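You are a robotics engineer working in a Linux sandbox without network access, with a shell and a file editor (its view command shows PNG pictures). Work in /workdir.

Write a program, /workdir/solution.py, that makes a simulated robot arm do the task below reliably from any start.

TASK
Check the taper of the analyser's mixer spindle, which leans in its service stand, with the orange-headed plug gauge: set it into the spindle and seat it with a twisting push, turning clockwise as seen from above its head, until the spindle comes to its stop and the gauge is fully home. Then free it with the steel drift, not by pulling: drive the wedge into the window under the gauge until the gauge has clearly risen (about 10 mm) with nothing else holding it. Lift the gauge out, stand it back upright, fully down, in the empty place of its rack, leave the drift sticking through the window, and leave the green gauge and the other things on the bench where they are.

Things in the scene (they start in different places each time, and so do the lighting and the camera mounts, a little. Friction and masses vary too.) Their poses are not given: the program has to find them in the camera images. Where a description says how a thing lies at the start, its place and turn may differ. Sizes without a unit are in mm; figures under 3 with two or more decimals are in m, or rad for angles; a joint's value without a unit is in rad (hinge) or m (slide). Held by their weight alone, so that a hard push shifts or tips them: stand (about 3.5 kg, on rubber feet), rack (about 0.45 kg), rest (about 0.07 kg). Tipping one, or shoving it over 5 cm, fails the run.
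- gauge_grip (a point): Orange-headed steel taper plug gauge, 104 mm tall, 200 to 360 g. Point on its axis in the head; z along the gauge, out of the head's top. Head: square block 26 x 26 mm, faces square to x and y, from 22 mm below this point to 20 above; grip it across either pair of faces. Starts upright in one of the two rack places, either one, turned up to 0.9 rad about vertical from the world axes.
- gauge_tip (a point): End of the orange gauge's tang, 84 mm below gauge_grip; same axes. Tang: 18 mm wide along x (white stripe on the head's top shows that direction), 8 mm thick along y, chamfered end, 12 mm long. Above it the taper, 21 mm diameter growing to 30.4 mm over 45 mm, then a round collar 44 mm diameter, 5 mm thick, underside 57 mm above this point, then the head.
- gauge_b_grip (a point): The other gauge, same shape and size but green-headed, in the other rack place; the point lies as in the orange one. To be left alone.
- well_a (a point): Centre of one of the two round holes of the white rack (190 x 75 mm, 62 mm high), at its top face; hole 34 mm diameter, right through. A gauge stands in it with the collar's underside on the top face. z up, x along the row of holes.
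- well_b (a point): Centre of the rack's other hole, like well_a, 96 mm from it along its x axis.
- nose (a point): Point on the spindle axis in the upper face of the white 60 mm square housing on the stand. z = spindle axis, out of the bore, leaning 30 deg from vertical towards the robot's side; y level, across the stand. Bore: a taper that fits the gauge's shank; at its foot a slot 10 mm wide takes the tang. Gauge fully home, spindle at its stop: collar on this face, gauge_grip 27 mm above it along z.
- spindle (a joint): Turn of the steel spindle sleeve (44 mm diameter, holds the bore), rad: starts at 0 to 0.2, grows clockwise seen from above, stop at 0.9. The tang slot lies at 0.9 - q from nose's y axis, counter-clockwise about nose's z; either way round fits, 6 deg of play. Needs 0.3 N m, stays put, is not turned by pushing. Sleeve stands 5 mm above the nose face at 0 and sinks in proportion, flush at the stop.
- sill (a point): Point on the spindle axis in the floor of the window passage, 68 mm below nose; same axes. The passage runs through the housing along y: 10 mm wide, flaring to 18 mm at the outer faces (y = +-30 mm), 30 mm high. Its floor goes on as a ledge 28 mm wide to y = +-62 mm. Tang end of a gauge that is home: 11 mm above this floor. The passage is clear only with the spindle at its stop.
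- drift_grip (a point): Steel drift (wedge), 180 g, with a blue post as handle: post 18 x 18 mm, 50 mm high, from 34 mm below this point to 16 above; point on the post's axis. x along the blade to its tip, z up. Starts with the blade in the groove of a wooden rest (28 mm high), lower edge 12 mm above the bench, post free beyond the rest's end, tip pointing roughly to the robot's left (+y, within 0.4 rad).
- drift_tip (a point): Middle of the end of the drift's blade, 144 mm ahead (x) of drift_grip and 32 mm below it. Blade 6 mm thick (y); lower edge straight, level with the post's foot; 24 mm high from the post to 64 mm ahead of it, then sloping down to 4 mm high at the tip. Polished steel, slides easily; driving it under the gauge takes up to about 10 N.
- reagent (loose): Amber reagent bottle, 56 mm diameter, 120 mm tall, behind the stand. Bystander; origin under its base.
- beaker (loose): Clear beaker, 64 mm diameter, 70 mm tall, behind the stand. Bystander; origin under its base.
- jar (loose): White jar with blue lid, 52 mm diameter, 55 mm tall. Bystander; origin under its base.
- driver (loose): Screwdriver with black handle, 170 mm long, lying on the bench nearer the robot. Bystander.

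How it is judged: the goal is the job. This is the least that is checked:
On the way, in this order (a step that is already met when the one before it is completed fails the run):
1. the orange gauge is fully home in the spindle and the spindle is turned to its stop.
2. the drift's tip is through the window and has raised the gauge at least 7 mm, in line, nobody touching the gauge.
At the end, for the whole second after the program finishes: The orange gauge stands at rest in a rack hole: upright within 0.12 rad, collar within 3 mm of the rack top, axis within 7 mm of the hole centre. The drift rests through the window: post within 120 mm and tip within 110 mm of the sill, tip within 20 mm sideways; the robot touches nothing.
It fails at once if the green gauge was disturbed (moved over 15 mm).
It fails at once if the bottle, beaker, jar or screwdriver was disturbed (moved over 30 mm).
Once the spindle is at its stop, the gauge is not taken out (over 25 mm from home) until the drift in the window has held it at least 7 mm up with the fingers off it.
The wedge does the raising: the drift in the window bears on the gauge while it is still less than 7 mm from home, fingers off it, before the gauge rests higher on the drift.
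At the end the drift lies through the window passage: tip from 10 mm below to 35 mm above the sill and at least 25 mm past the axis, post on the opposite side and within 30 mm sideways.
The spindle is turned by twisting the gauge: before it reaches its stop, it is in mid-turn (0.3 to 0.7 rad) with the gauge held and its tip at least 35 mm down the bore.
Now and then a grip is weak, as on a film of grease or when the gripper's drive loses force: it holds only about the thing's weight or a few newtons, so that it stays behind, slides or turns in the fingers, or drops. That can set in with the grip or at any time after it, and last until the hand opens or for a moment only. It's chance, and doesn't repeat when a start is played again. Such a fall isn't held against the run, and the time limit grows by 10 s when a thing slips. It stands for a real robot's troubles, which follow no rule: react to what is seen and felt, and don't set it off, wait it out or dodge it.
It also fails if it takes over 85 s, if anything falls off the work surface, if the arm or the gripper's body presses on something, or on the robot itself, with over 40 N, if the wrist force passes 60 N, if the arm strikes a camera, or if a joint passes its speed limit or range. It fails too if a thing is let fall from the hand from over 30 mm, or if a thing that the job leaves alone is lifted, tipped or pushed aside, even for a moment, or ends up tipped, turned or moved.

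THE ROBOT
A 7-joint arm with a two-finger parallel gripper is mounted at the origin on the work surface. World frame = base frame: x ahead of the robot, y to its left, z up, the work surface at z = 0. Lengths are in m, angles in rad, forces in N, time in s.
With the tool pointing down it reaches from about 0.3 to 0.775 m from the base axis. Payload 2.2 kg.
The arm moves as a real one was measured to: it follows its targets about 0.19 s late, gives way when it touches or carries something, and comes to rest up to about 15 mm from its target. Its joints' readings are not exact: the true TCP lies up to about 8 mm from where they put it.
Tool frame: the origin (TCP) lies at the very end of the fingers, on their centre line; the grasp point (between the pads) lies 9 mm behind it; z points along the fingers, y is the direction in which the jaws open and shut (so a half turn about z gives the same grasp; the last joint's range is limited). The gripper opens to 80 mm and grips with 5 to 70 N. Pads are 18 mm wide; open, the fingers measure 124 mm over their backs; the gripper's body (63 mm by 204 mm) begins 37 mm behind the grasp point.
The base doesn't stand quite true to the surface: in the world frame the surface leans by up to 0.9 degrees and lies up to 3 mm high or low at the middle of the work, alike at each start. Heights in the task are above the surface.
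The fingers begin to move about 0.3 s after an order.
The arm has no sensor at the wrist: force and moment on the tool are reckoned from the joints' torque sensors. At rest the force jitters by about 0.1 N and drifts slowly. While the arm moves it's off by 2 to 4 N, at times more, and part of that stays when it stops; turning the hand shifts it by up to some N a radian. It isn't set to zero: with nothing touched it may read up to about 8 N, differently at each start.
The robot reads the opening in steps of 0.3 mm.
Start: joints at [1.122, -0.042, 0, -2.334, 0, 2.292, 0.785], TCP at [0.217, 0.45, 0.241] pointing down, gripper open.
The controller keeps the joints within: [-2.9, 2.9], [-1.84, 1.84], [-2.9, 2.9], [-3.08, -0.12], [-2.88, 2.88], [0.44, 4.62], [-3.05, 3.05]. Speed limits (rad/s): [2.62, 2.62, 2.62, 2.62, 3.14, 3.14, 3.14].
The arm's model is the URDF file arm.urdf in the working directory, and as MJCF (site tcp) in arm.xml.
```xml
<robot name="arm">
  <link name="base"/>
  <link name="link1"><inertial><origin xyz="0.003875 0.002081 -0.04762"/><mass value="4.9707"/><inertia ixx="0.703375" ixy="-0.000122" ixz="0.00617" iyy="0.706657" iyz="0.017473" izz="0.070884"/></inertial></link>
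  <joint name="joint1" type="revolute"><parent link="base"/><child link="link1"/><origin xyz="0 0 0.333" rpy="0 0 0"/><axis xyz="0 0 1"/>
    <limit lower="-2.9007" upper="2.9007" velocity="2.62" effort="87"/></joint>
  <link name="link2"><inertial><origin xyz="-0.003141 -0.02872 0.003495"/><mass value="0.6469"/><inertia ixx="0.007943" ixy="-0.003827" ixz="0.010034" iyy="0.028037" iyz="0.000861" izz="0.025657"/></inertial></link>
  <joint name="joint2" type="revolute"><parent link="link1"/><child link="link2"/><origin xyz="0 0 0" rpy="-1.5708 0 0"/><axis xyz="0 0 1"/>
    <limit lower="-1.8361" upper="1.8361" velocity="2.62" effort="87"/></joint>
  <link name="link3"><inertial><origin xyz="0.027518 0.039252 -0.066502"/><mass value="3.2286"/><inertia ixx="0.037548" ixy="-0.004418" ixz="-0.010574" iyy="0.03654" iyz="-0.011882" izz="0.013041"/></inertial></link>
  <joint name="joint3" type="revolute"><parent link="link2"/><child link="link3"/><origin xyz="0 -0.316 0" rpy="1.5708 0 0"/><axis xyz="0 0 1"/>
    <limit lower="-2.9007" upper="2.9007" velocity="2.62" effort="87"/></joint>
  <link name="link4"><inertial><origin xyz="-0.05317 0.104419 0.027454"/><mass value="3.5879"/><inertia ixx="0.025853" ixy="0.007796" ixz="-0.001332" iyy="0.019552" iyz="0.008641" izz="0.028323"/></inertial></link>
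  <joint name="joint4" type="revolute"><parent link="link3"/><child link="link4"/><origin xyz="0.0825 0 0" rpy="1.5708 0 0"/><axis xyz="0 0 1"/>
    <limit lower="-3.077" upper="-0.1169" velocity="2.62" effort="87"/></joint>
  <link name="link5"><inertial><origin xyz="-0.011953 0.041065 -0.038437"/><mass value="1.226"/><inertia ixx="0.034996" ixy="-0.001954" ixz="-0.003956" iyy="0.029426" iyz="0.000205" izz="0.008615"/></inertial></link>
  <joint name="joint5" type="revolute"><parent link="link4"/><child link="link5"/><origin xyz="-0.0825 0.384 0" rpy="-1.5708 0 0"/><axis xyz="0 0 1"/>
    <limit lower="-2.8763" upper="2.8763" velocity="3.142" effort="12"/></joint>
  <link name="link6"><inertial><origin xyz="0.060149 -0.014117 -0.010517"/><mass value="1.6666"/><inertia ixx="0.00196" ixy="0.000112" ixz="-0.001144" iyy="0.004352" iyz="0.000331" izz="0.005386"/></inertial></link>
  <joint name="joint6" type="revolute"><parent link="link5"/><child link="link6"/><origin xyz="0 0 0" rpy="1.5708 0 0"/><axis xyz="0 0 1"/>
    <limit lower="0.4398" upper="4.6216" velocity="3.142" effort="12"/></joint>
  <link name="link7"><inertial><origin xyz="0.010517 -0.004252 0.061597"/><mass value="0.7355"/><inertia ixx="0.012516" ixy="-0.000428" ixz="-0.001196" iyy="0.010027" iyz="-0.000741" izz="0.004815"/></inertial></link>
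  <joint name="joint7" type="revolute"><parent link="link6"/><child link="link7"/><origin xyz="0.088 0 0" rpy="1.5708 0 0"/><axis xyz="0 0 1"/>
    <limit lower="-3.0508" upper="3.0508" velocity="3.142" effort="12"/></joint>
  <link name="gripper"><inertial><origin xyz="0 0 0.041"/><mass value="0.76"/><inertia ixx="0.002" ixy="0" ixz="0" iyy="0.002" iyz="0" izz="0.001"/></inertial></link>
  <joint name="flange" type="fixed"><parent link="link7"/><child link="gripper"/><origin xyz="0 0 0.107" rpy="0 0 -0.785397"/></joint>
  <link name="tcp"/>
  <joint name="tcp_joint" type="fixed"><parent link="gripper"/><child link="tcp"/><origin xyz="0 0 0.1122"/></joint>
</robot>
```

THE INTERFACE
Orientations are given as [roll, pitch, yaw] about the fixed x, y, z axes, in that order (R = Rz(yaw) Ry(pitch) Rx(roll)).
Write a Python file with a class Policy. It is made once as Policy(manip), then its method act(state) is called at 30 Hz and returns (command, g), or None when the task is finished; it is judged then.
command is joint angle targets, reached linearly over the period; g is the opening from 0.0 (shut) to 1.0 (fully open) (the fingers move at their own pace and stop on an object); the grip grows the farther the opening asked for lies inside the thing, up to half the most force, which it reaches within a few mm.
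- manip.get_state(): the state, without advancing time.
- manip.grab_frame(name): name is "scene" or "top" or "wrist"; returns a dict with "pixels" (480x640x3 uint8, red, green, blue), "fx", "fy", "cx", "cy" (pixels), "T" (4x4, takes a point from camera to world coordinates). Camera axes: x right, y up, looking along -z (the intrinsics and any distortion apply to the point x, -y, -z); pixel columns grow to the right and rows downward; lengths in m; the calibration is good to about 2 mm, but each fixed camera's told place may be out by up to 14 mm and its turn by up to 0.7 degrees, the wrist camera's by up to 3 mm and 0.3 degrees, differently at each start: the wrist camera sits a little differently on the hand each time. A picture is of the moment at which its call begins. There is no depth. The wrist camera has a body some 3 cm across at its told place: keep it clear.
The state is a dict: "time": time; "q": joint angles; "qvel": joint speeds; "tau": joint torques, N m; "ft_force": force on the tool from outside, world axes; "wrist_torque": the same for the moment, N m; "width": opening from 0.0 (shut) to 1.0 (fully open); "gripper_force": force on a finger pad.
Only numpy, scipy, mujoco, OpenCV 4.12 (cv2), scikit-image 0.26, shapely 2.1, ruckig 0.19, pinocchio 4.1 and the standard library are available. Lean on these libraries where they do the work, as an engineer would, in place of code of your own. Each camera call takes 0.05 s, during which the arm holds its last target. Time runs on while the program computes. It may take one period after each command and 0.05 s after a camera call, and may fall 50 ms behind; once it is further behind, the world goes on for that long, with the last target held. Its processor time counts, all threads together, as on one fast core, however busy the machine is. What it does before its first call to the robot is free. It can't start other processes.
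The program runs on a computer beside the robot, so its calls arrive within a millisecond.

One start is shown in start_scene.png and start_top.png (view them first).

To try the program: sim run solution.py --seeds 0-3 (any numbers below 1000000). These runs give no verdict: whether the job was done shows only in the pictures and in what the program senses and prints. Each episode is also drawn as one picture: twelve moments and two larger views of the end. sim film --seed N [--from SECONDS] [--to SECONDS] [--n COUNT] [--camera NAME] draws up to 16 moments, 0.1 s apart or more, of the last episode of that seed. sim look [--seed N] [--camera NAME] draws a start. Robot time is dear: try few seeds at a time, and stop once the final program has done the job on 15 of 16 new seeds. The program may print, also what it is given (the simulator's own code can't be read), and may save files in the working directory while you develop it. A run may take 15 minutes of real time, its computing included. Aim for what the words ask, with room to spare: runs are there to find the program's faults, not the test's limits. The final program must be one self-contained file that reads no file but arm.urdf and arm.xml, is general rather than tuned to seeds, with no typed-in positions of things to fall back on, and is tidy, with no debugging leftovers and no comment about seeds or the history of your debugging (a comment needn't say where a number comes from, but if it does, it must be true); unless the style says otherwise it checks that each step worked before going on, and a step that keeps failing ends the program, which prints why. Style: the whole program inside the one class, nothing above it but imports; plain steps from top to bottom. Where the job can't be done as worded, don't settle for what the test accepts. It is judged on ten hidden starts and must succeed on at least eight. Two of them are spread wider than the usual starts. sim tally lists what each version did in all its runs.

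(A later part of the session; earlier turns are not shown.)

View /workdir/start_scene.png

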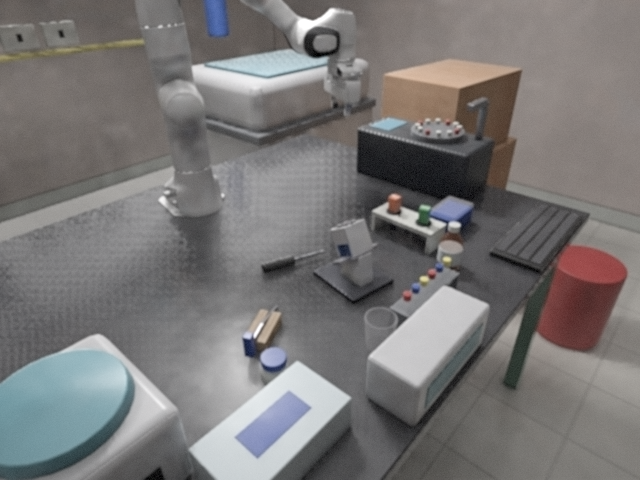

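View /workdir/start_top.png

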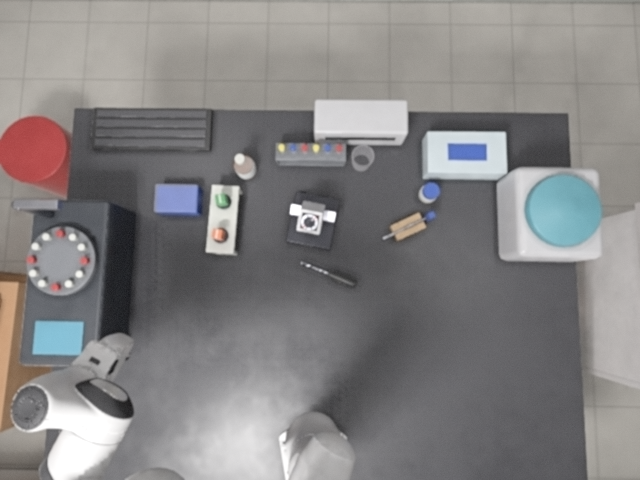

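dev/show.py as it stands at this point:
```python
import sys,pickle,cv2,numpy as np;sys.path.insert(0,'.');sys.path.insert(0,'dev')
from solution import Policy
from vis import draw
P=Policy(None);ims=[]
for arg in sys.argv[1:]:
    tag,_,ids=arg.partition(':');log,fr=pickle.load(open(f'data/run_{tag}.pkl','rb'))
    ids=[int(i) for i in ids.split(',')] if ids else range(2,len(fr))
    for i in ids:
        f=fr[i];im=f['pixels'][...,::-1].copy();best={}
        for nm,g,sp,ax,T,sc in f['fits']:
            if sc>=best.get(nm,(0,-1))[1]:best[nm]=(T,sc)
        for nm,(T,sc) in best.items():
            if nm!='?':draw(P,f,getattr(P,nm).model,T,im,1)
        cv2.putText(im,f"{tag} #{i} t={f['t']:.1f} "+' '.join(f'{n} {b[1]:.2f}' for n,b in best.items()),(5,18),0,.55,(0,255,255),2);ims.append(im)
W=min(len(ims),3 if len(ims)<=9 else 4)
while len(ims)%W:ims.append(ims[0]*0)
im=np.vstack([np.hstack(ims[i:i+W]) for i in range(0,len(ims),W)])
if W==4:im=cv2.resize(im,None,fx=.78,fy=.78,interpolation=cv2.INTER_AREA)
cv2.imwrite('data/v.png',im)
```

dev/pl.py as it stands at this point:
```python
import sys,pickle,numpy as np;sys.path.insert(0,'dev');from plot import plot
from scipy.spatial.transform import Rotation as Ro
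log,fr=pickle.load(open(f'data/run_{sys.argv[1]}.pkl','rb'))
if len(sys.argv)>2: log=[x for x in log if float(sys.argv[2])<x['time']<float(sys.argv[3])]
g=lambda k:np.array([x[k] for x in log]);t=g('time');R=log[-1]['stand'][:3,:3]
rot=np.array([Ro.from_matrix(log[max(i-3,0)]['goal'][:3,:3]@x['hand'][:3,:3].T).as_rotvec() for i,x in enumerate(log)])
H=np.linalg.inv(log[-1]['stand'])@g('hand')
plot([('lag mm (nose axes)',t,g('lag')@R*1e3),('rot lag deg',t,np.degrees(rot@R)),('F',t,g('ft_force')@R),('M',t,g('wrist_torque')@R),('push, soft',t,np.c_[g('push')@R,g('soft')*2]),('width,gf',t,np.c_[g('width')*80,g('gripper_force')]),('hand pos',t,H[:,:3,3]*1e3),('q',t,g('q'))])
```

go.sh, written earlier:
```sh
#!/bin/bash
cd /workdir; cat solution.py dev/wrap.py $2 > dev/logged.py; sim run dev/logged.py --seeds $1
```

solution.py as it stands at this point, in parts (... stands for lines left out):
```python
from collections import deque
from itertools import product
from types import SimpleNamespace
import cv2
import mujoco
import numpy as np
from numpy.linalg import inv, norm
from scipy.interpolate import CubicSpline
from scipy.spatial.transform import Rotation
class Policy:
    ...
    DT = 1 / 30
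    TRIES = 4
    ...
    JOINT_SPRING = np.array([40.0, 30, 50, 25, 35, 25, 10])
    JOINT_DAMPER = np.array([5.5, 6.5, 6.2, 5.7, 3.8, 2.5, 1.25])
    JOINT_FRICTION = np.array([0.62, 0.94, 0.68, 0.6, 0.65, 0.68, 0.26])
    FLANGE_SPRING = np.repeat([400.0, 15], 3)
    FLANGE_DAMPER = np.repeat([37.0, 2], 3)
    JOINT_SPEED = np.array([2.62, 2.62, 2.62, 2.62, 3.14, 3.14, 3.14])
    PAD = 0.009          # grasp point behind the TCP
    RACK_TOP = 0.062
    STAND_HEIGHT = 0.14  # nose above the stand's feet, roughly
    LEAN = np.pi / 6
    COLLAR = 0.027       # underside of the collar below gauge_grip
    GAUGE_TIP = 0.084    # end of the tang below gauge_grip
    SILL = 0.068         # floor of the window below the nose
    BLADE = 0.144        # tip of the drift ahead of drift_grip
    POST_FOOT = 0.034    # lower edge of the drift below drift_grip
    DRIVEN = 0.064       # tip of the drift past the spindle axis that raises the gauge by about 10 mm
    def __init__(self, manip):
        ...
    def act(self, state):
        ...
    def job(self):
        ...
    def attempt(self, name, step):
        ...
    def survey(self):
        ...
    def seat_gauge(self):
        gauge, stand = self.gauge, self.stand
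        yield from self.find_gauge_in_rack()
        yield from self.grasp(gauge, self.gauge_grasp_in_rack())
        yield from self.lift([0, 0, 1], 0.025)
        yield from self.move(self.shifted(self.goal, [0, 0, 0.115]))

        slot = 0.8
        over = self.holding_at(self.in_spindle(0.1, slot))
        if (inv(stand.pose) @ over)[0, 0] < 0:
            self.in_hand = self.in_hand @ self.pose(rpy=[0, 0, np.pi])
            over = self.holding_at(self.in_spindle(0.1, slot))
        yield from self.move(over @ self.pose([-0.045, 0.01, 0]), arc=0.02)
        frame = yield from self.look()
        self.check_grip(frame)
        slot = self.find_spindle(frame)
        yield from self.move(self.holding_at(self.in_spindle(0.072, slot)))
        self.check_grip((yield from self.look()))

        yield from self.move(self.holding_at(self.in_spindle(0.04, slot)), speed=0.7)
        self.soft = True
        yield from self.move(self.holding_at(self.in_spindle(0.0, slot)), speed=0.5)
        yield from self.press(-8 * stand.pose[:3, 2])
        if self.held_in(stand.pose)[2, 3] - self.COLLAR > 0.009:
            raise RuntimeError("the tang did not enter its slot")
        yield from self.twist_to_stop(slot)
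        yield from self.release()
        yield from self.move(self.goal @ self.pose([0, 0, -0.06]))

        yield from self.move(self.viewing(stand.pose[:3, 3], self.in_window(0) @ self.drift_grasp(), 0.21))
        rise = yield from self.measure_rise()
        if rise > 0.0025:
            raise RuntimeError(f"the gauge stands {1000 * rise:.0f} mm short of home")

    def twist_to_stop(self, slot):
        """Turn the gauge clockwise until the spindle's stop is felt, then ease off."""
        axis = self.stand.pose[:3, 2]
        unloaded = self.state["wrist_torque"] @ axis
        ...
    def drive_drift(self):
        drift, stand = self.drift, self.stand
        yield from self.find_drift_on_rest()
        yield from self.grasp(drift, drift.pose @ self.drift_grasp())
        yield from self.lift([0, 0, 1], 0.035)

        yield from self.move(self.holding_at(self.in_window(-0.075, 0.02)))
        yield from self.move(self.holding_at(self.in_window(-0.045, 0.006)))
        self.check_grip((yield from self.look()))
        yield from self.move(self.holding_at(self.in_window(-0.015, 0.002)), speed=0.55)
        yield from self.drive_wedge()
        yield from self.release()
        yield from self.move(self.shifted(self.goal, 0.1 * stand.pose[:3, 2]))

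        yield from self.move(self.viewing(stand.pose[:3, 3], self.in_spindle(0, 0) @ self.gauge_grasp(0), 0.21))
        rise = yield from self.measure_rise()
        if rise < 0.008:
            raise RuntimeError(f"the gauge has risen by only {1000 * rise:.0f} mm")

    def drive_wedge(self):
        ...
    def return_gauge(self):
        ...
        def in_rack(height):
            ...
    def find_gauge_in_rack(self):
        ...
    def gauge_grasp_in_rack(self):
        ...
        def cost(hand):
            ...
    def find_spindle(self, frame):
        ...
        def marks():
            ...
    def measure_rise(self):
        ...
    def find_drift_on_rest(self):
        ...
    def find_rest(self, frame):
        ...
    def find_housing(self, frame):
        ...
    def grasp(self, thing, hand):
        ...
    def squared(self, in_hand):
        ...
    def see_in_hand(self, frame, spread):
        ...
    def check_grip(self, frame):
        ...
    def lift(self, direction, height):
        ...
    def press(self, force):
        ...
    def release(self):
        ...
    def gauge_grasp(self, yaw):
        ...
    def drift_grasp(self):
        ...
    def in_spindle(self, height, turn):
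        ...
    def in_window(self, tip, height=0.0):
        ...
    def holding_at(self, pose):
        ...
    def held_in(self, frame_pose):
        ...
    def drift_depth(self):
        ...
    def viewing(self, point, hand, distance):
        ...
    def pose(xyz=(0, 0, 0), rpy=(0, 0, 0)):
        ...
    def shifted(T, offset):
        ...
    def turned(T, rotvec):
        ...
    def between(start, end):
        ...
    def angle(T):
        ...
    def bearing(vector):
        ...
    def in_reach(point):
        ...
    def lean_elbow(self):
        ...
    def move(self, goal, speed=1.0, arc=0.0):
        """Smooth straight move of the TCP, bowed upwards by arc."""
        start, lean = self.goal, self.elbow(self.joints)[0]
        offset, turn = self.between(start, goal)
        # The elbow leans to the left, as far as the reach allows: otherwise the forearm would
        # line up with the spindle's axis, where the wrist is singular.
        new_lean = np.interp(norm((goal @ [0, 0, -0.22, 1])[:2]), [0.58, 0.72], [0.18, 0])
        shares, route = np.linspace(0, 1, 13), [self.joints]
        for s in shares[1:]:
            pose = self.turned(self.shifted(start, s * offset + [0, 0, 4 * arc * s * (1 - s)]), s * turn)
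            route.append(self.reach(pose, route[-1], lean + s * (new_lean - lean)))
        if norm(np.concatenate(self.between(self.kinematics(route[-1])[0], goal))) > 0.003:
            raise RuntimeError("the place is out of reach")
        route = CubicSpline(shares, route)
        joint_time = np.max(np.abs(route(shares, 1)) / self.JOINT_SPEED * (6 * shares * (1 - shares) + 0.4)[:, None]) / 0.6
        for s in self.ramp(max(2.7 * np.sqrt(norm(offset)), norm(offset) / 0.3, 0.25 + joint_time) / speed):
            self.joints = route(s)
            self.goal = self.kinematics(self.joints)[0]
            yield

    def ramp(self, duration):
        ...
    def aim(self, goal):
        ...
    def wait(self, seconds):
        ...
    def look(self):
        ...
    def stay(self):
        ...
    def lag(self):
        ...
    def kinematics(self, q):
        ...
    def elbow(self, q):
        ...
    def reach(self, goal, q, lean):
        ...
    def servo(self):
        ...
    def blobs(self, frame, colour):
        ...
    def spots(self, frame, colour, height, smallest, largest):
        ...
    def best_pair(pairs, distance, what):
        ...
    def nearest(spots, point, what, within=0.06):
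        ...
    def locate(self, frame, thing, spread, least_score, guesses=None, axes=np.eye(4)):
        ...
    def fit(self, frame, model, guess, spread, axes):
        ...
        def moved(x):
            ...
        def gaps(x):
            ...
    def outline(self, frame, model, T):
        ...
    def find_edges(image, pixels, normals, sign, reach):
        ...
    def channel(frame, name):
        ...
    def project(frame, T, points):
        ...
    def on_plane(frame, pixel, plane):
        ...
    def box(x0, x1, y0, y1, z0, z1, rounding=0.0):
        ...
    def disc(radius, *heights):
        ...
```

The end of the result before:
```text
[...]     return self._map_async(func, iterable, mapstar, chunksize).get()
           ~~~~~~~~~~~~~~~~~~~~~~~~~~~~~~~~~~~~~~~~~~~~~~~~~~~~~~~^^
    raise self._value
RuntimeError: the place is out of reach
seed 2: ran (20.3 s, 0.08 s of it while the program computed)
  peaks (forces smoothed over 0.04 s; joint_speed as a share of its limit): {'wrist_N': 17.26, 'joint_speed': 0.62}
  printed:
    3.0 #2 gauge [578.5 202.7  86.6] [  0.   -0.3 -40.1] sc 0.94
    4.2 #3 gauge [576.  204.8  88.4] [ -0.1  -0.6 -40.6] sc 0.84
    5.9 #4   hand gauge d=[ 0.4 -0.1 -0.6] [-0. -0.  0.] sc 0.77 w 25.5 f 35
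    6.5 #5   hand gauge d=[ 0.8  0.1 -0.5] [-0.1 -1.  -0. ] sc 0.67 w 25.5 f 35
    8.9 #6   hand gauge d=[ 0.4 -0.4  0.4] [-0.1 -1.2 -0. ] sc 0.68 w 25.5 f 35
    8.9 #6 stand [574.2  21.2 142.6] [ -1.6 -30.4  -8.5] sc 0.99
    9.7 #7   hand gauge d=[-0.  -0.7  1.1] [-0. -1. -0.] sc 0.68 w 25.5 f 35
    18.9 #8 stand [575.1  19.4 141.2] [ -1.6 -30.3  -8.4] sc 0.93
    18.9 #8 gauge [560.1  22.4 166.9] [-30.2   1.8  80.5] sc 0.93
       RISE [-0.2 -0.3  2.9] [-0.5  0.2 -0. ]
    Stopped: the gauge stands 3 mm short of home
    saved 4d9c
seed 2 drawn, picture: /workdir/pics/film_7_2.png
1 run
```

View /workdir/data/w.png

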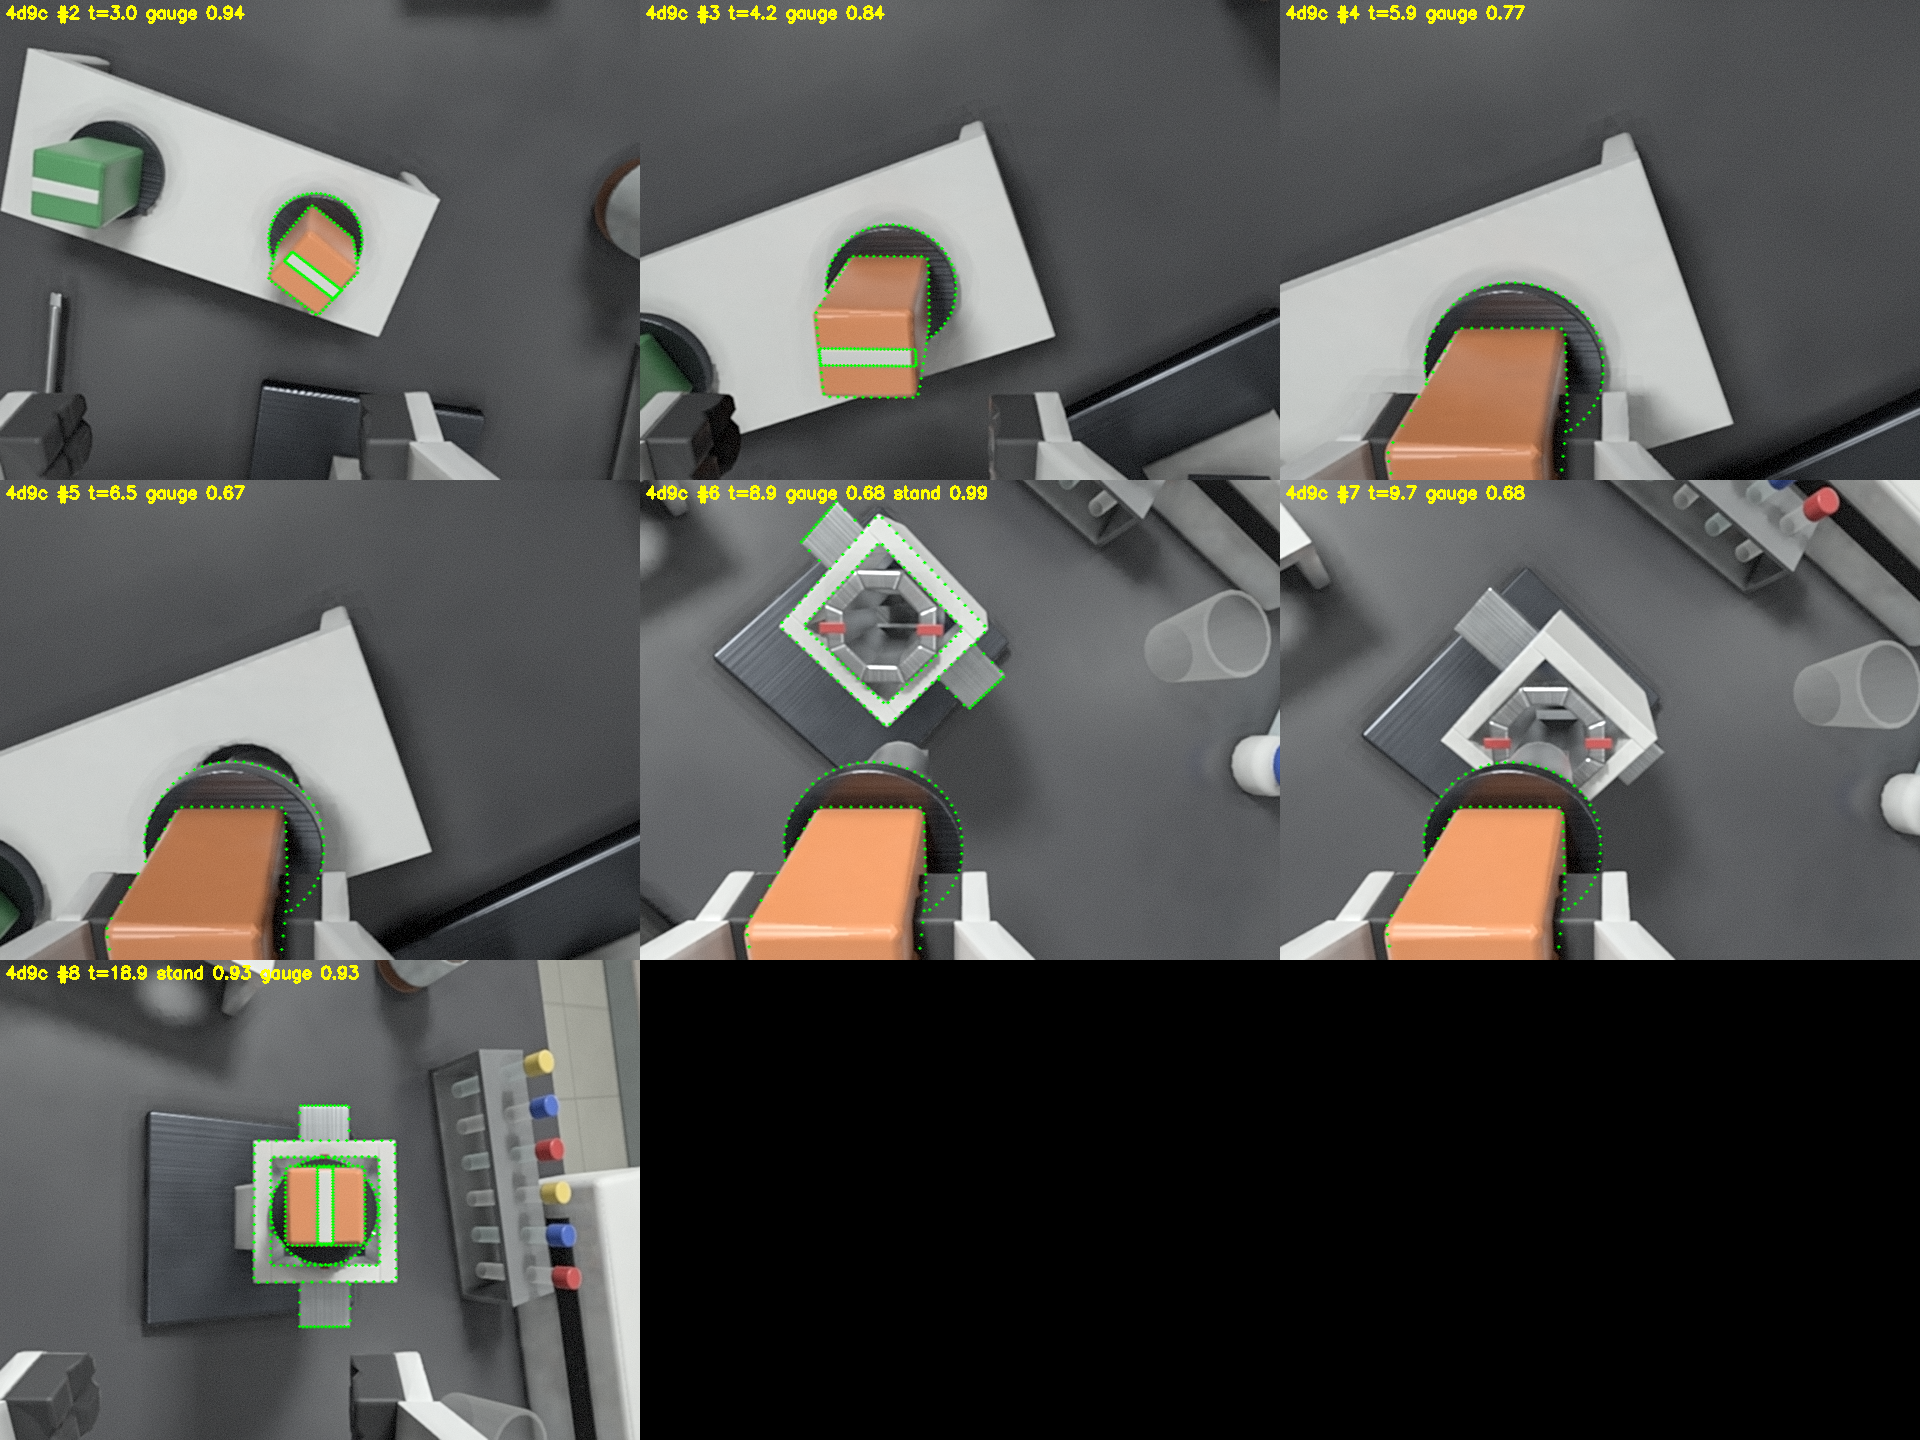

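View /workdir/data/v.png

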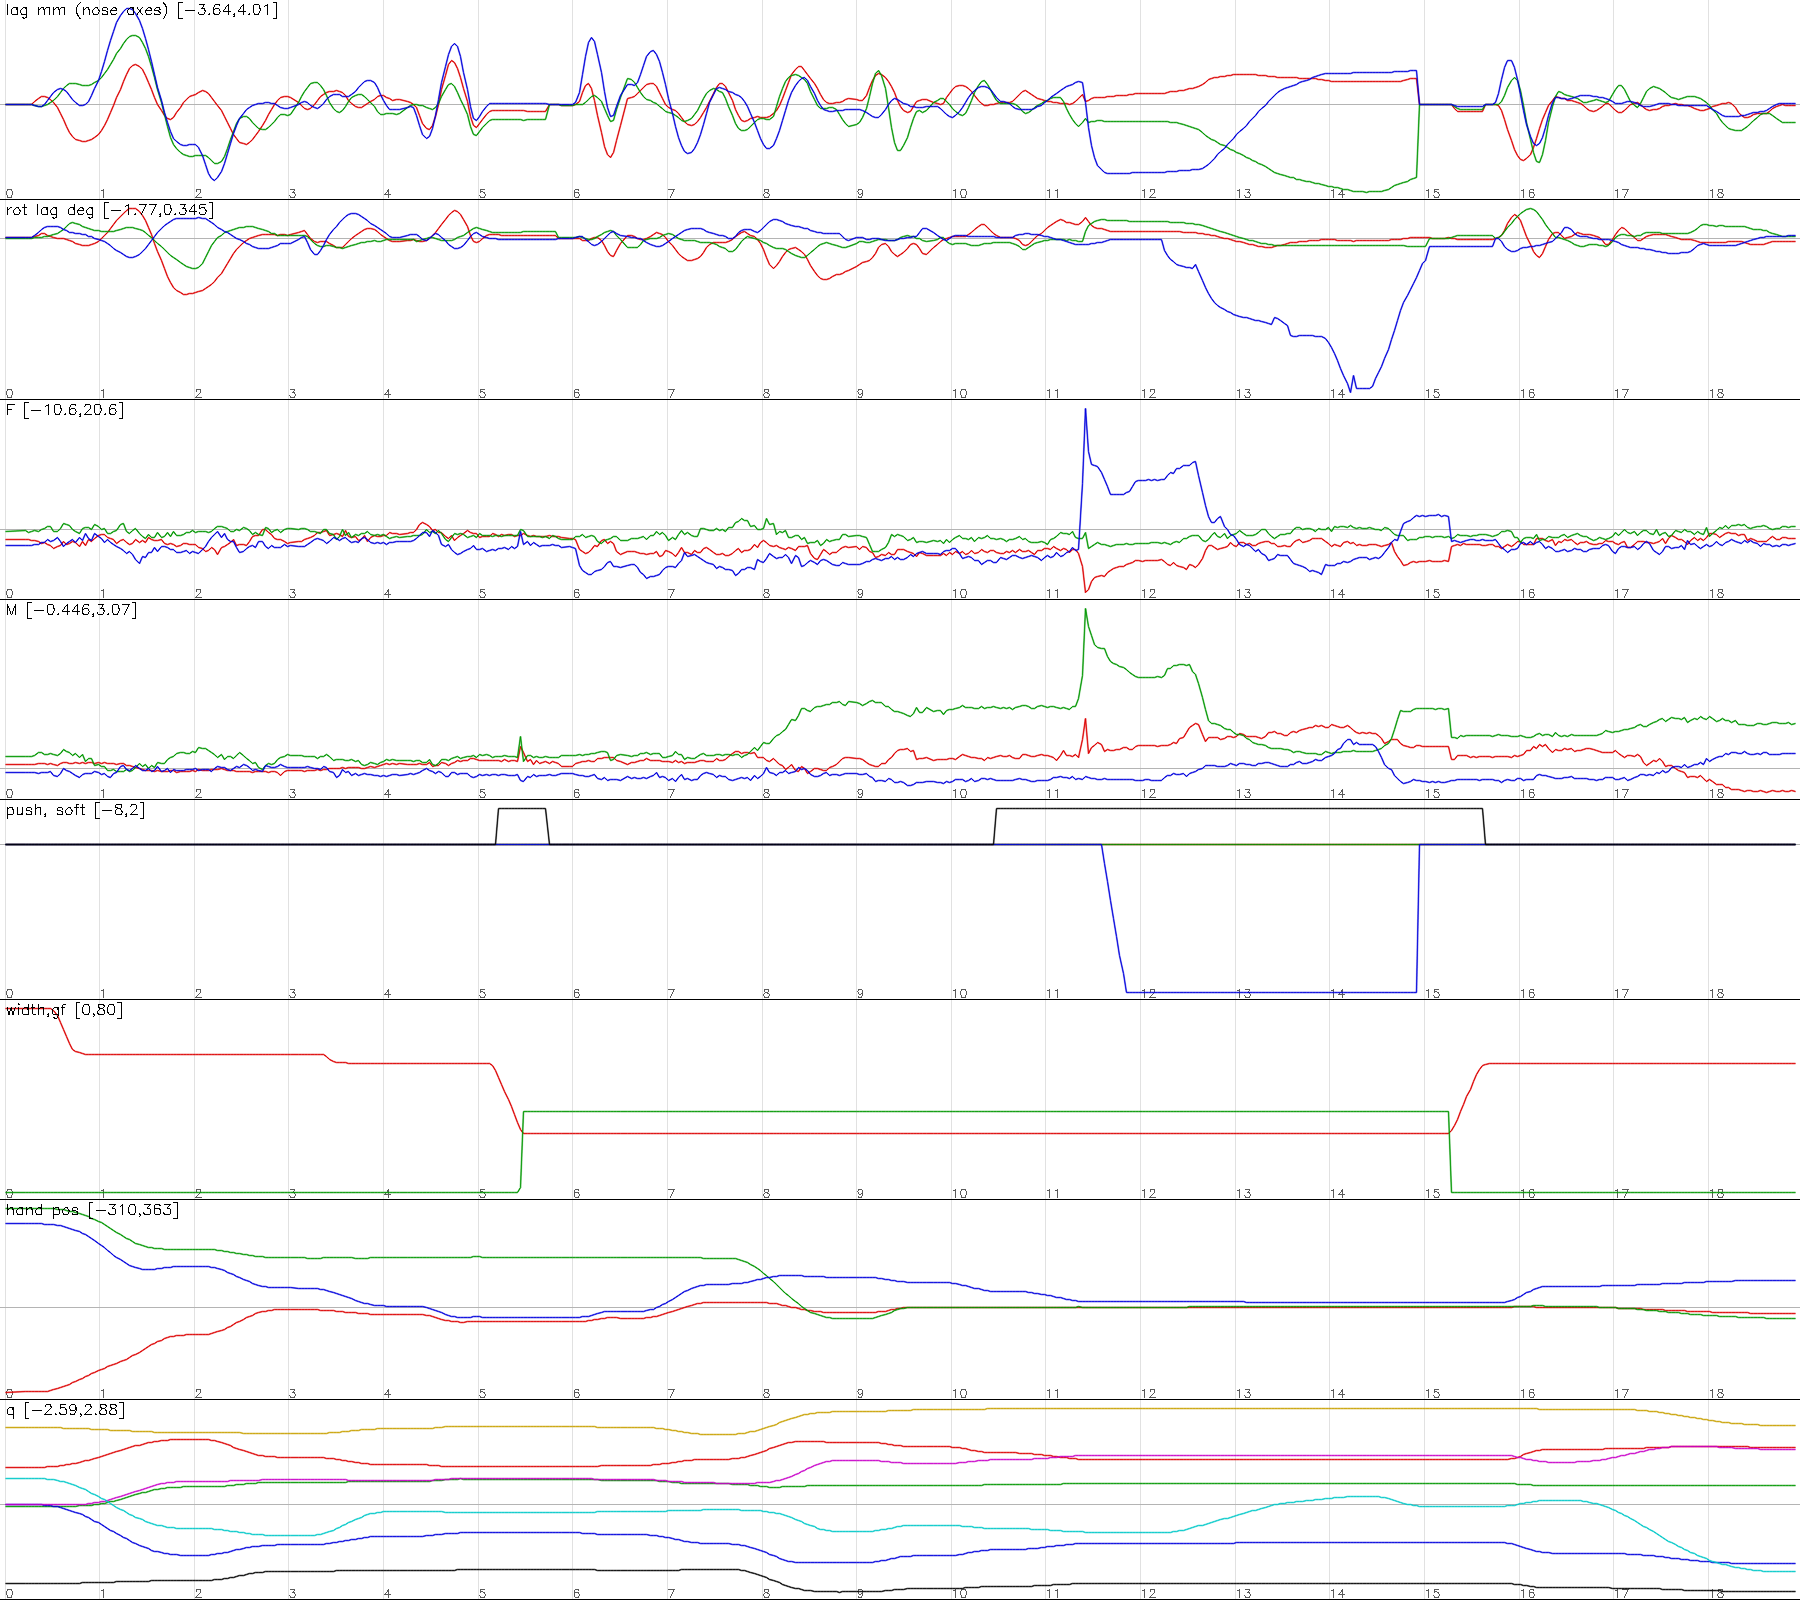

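```bash
cd /workdir; python3 - <<'E'
s=open('solution.py').read()
s=s.replace('''        yield from self.move(self.goal @ self.pose([0, 0, -0.06]))

        yield from self.move(self.viewing(stand.pose[:3, 3], self.in_window(0) @ self.drift_grasp(), 0.21))
''','''        yield from self.move(self.goal @ self.pose([0, 0, -0.065]))
''')
s=s.replace('''        yield from self.find_drift_on_rest()
''','''        yield from self.move(self.viewing(stand.pose[:3, 3], self.in_window(0) @ self.drift_grasp(), 0.21))
        self.locate((yield from self.look()), stand, [0.005, 0.005, 0.005, 0.01, 0.01, 0.02], 0.3)
        yield from self.find_drift_on_rest()
''')
s=s.replace("self.move(self.viewing(stand.pose[:3, 3], self.in_spindle(0, 0) @ self.gauge_grasp(0), 0.21))","self.move(self.in_spindle(0.075, 0) @ self.gauge_grasp(0))")
s=s.replace("self.in_spindle(0.0, slot)), speed=0.5","self.in_spindle(0.005, slot)), speed=0.55").replace("-8 * stand","-12 * stand")
a=s.index("        shares, route = np.linspace(0, 1, 13)");b=s.index("        route = CubicSpline")
s=s[:a]+'''        shares = np.linspace(0, 1, 13)
        # A large turn of the hand goes the long way round if the last joint's range asks for it.
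        for turn in [turn] if norm(turn) < 2.2 else [turn, turn * (1 - 2 * np.pi / norm(turn))]:
            route = [self.joints]
            for s in shares[1:]:
                pose = self.turned(self.shifted(start, s * offset + [0, 0, 4 * arc * s * (1 - s)]), s * turn)
                route.append(self.reach(pose, route[-1], lean + s * (new_lean - lean)))
            if norm(np.concatenate(self.between(self.kinematics(route[-1])[0], goal))) < 0.003:
                break
        else:
            raise RuntimeError("the place is out of reach")
'''+s[b:]
open('solution.py','w').write(s)
E
OMP_NUM_THREADS=1 python3 dev/t3.py 2>&1 | tail -8
dev/go.sh 2; python3 dev/show.py 4d9c:8,9,10,11,12,13,14,15,16,17,18,19,20,21 || python3 dev/show.py 4d9c; cp data/v.png data/w.png; python3 dev/pl.py 4d9c 10 60
```

View /workdir/data/w.png

View /workdir/data/v.png

```text
smin [1.03 0.96 0.87 1.01 0.76 0.73 0.54 0.54 0.69 0.75 0.74 0.47 0.63 0.65 0.79 0.93 0.84 0.73 0.65 0.54 0.8  1.01]
rate [0.52 0.46 0.35 0.47 0.58 0.35 0.39 0.49 0.37 0.59 0.56 0.38 0.18 0.16 0.53 0.46 0.44 0.52 0.34 0.33 0.42 0.54]
tmean [1.05 0.84 0.63 1.05 1.8  0.64 0.74 1.47 0.67 3.44 2.4  0.8  0.63 0.53 1.56 1.05 0.88 1.17 0.58 0.63 0.82 1.51]
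tmax [2.2  1.23 0.67 1.2  3.33 0.67 0.8  1.47 0.7  6.9  4.27 0.8  0.63 0.53 2.4  1.3  1.   1.77 0.63 0.63 0.9  2.43]
dev [0.   0.   0.   0.   3.14 0.   0.   0.   0.   3.14 0.   0.   0.   0.   0.   0.   0.   0.   0.   0.   0.   0.  ]
cpu [0.02 0.01 0.02 0.01 0.01 0.01 0.02 0.02 0.01 0.02 0.01 0.01 0.01 0.02 0.01 0.01 0.02 0.01 0.01 0.01 0.01 0.01]
err [0. 0. 0. 0. 0. 0. 0. 0. 0. 0. 0. 0. 0. 0. 0. 0. 0. 0. 0. 0. 0. 0.]
[-0.75  0.35 -2.07 -2.71  0.11  1.65 -2.49] [ 2.5   1.1   0.11 -0.9   2.1   3.11  2.73]
seed 2: ran (45.63 s, 0.06 s of it while the program computed)
  peaks (forces smoothed over 0.04 s; joint_speed as a share of its limit): {'wrist_N': 39.8, 'joint_speed': 0.62}
  printed:
    3.0 #2 gauge [578.5 202.7  86.6] [  0.   -0.3 -40.1] sc 0.94
    4.1 #3 gauge [576.  204.8  88.4] [ -0.1  -0.6 -40.5] sc 0.84
    5.9 #4   hand gauge d=[ 0.4 -0.1 -0.6] [-0.  0.  0.] sc 0.75 w 25.5 f 35
    6.5 #5   hand gauge d=[ 0.8  0.1 -0.5] [-0.1 -1.  -0. ] sc 0.66 w 25.5 f 35
    8.9 #6   hand gauge d=[ 0.4 -0.4  0.3] [-0.1 -1.2 -0. ] sc 0.70 w 25.5 f 35
    8.9 #6 stand [574.2  21.2 142.6] [ -1.6 -30.4  -8.5] sc 0.99
    9.7 #7   hand gauge d=[ 0.2 -0.5  0.7] [-0.1 -1.2 -0. ] sc 0.68 w 25.5 f 35
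    16.4 #8 stand [576.7  23.4 141.7] [ -1.8 -30.5  -8.4] sc 0.92
    16.4 #8 gauge [563.3  26.  165.9] [-31.2   2.6  80.8] sc 0.87
       RISE [ 0.9 -0.7  0.8] [-0.8 -0.7  0.7]
    19.1 #9 stand [577.3  18.9 141.2] [ -1.6 -30.4  -8.3] sc 0.93
    21.2 #10 drift [ 413.2 -295.4   48.2] [-0.1 -0.  81.3] sc 0.93
    22.1 #11 drift [ 413.2 -293.9   49.3] [-0.3  0.  81.2] sc 0.84
    23.9 #12   hand drift d=[ 1.  0. -1.] [-0.2 -0.3  0.1] sc 0.61 w 17.6 f 35
    24.6 #13   hand drift d=[-1.  -0.4  0.6] [-0.1 -0.4  0. ] sc 0.63 w 17.6 f 35
    26.5 #14   hand drift d=[ 0.2  0.1 -0.9] [ 0.  -0.2 -0. ] sc 0.53 w 17.6 f 35
    34.5 #15 stand [578.5  22.5 144.1] [ -1.7 -30.6  -8.5] sc 0.55
    34.5 #15 gauge [556.5  27.3 175.4] [-33.2   2.9  84.1] sc 0.94
       RISE [-2.1  0.6 11.5] [ 0.5 -2.7  3.7]
    35.2 #16 gauge [557.1  26.5 173.9] [-33.4   2.9  84.5] sc 0.91
    36.9 #17   hand gauge d=[-0.2  0.1  0.5] [ 0.  -0.1  0. ] sc 0.86 w 25.5 f 35
    37.5 #18   hand gauge d=[-0.1 -0.1  0.3] [0.1 0.1 0. ] sc 0.86 w 25.5 f 35
    39.5 #19   hand gauge d=[-0.1  0.   0.3] [ 0.   0.2 -0. ] sc 0.88 w 25.5 f 35
    39.5 #19 rack [578.7 202.6  63.6] [  0.1   0.1 159.9] sc 0.96
    40.4 #20   hand gauge d=[-0.3  0.   0.4] [-0.1  0.2 -0. ] sc 0.83 w 25.5 f 35
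    44.3 #21 gauge [578.6 201.7  88.9] [-0.7  0.8 90.1] sc 0.9
    Done: gauge seated, freed with the drift and back in its rack.
    saved 4d9c
seed 2 drawn, picture: /workdir/pics/film_8_2.png
1 run
```

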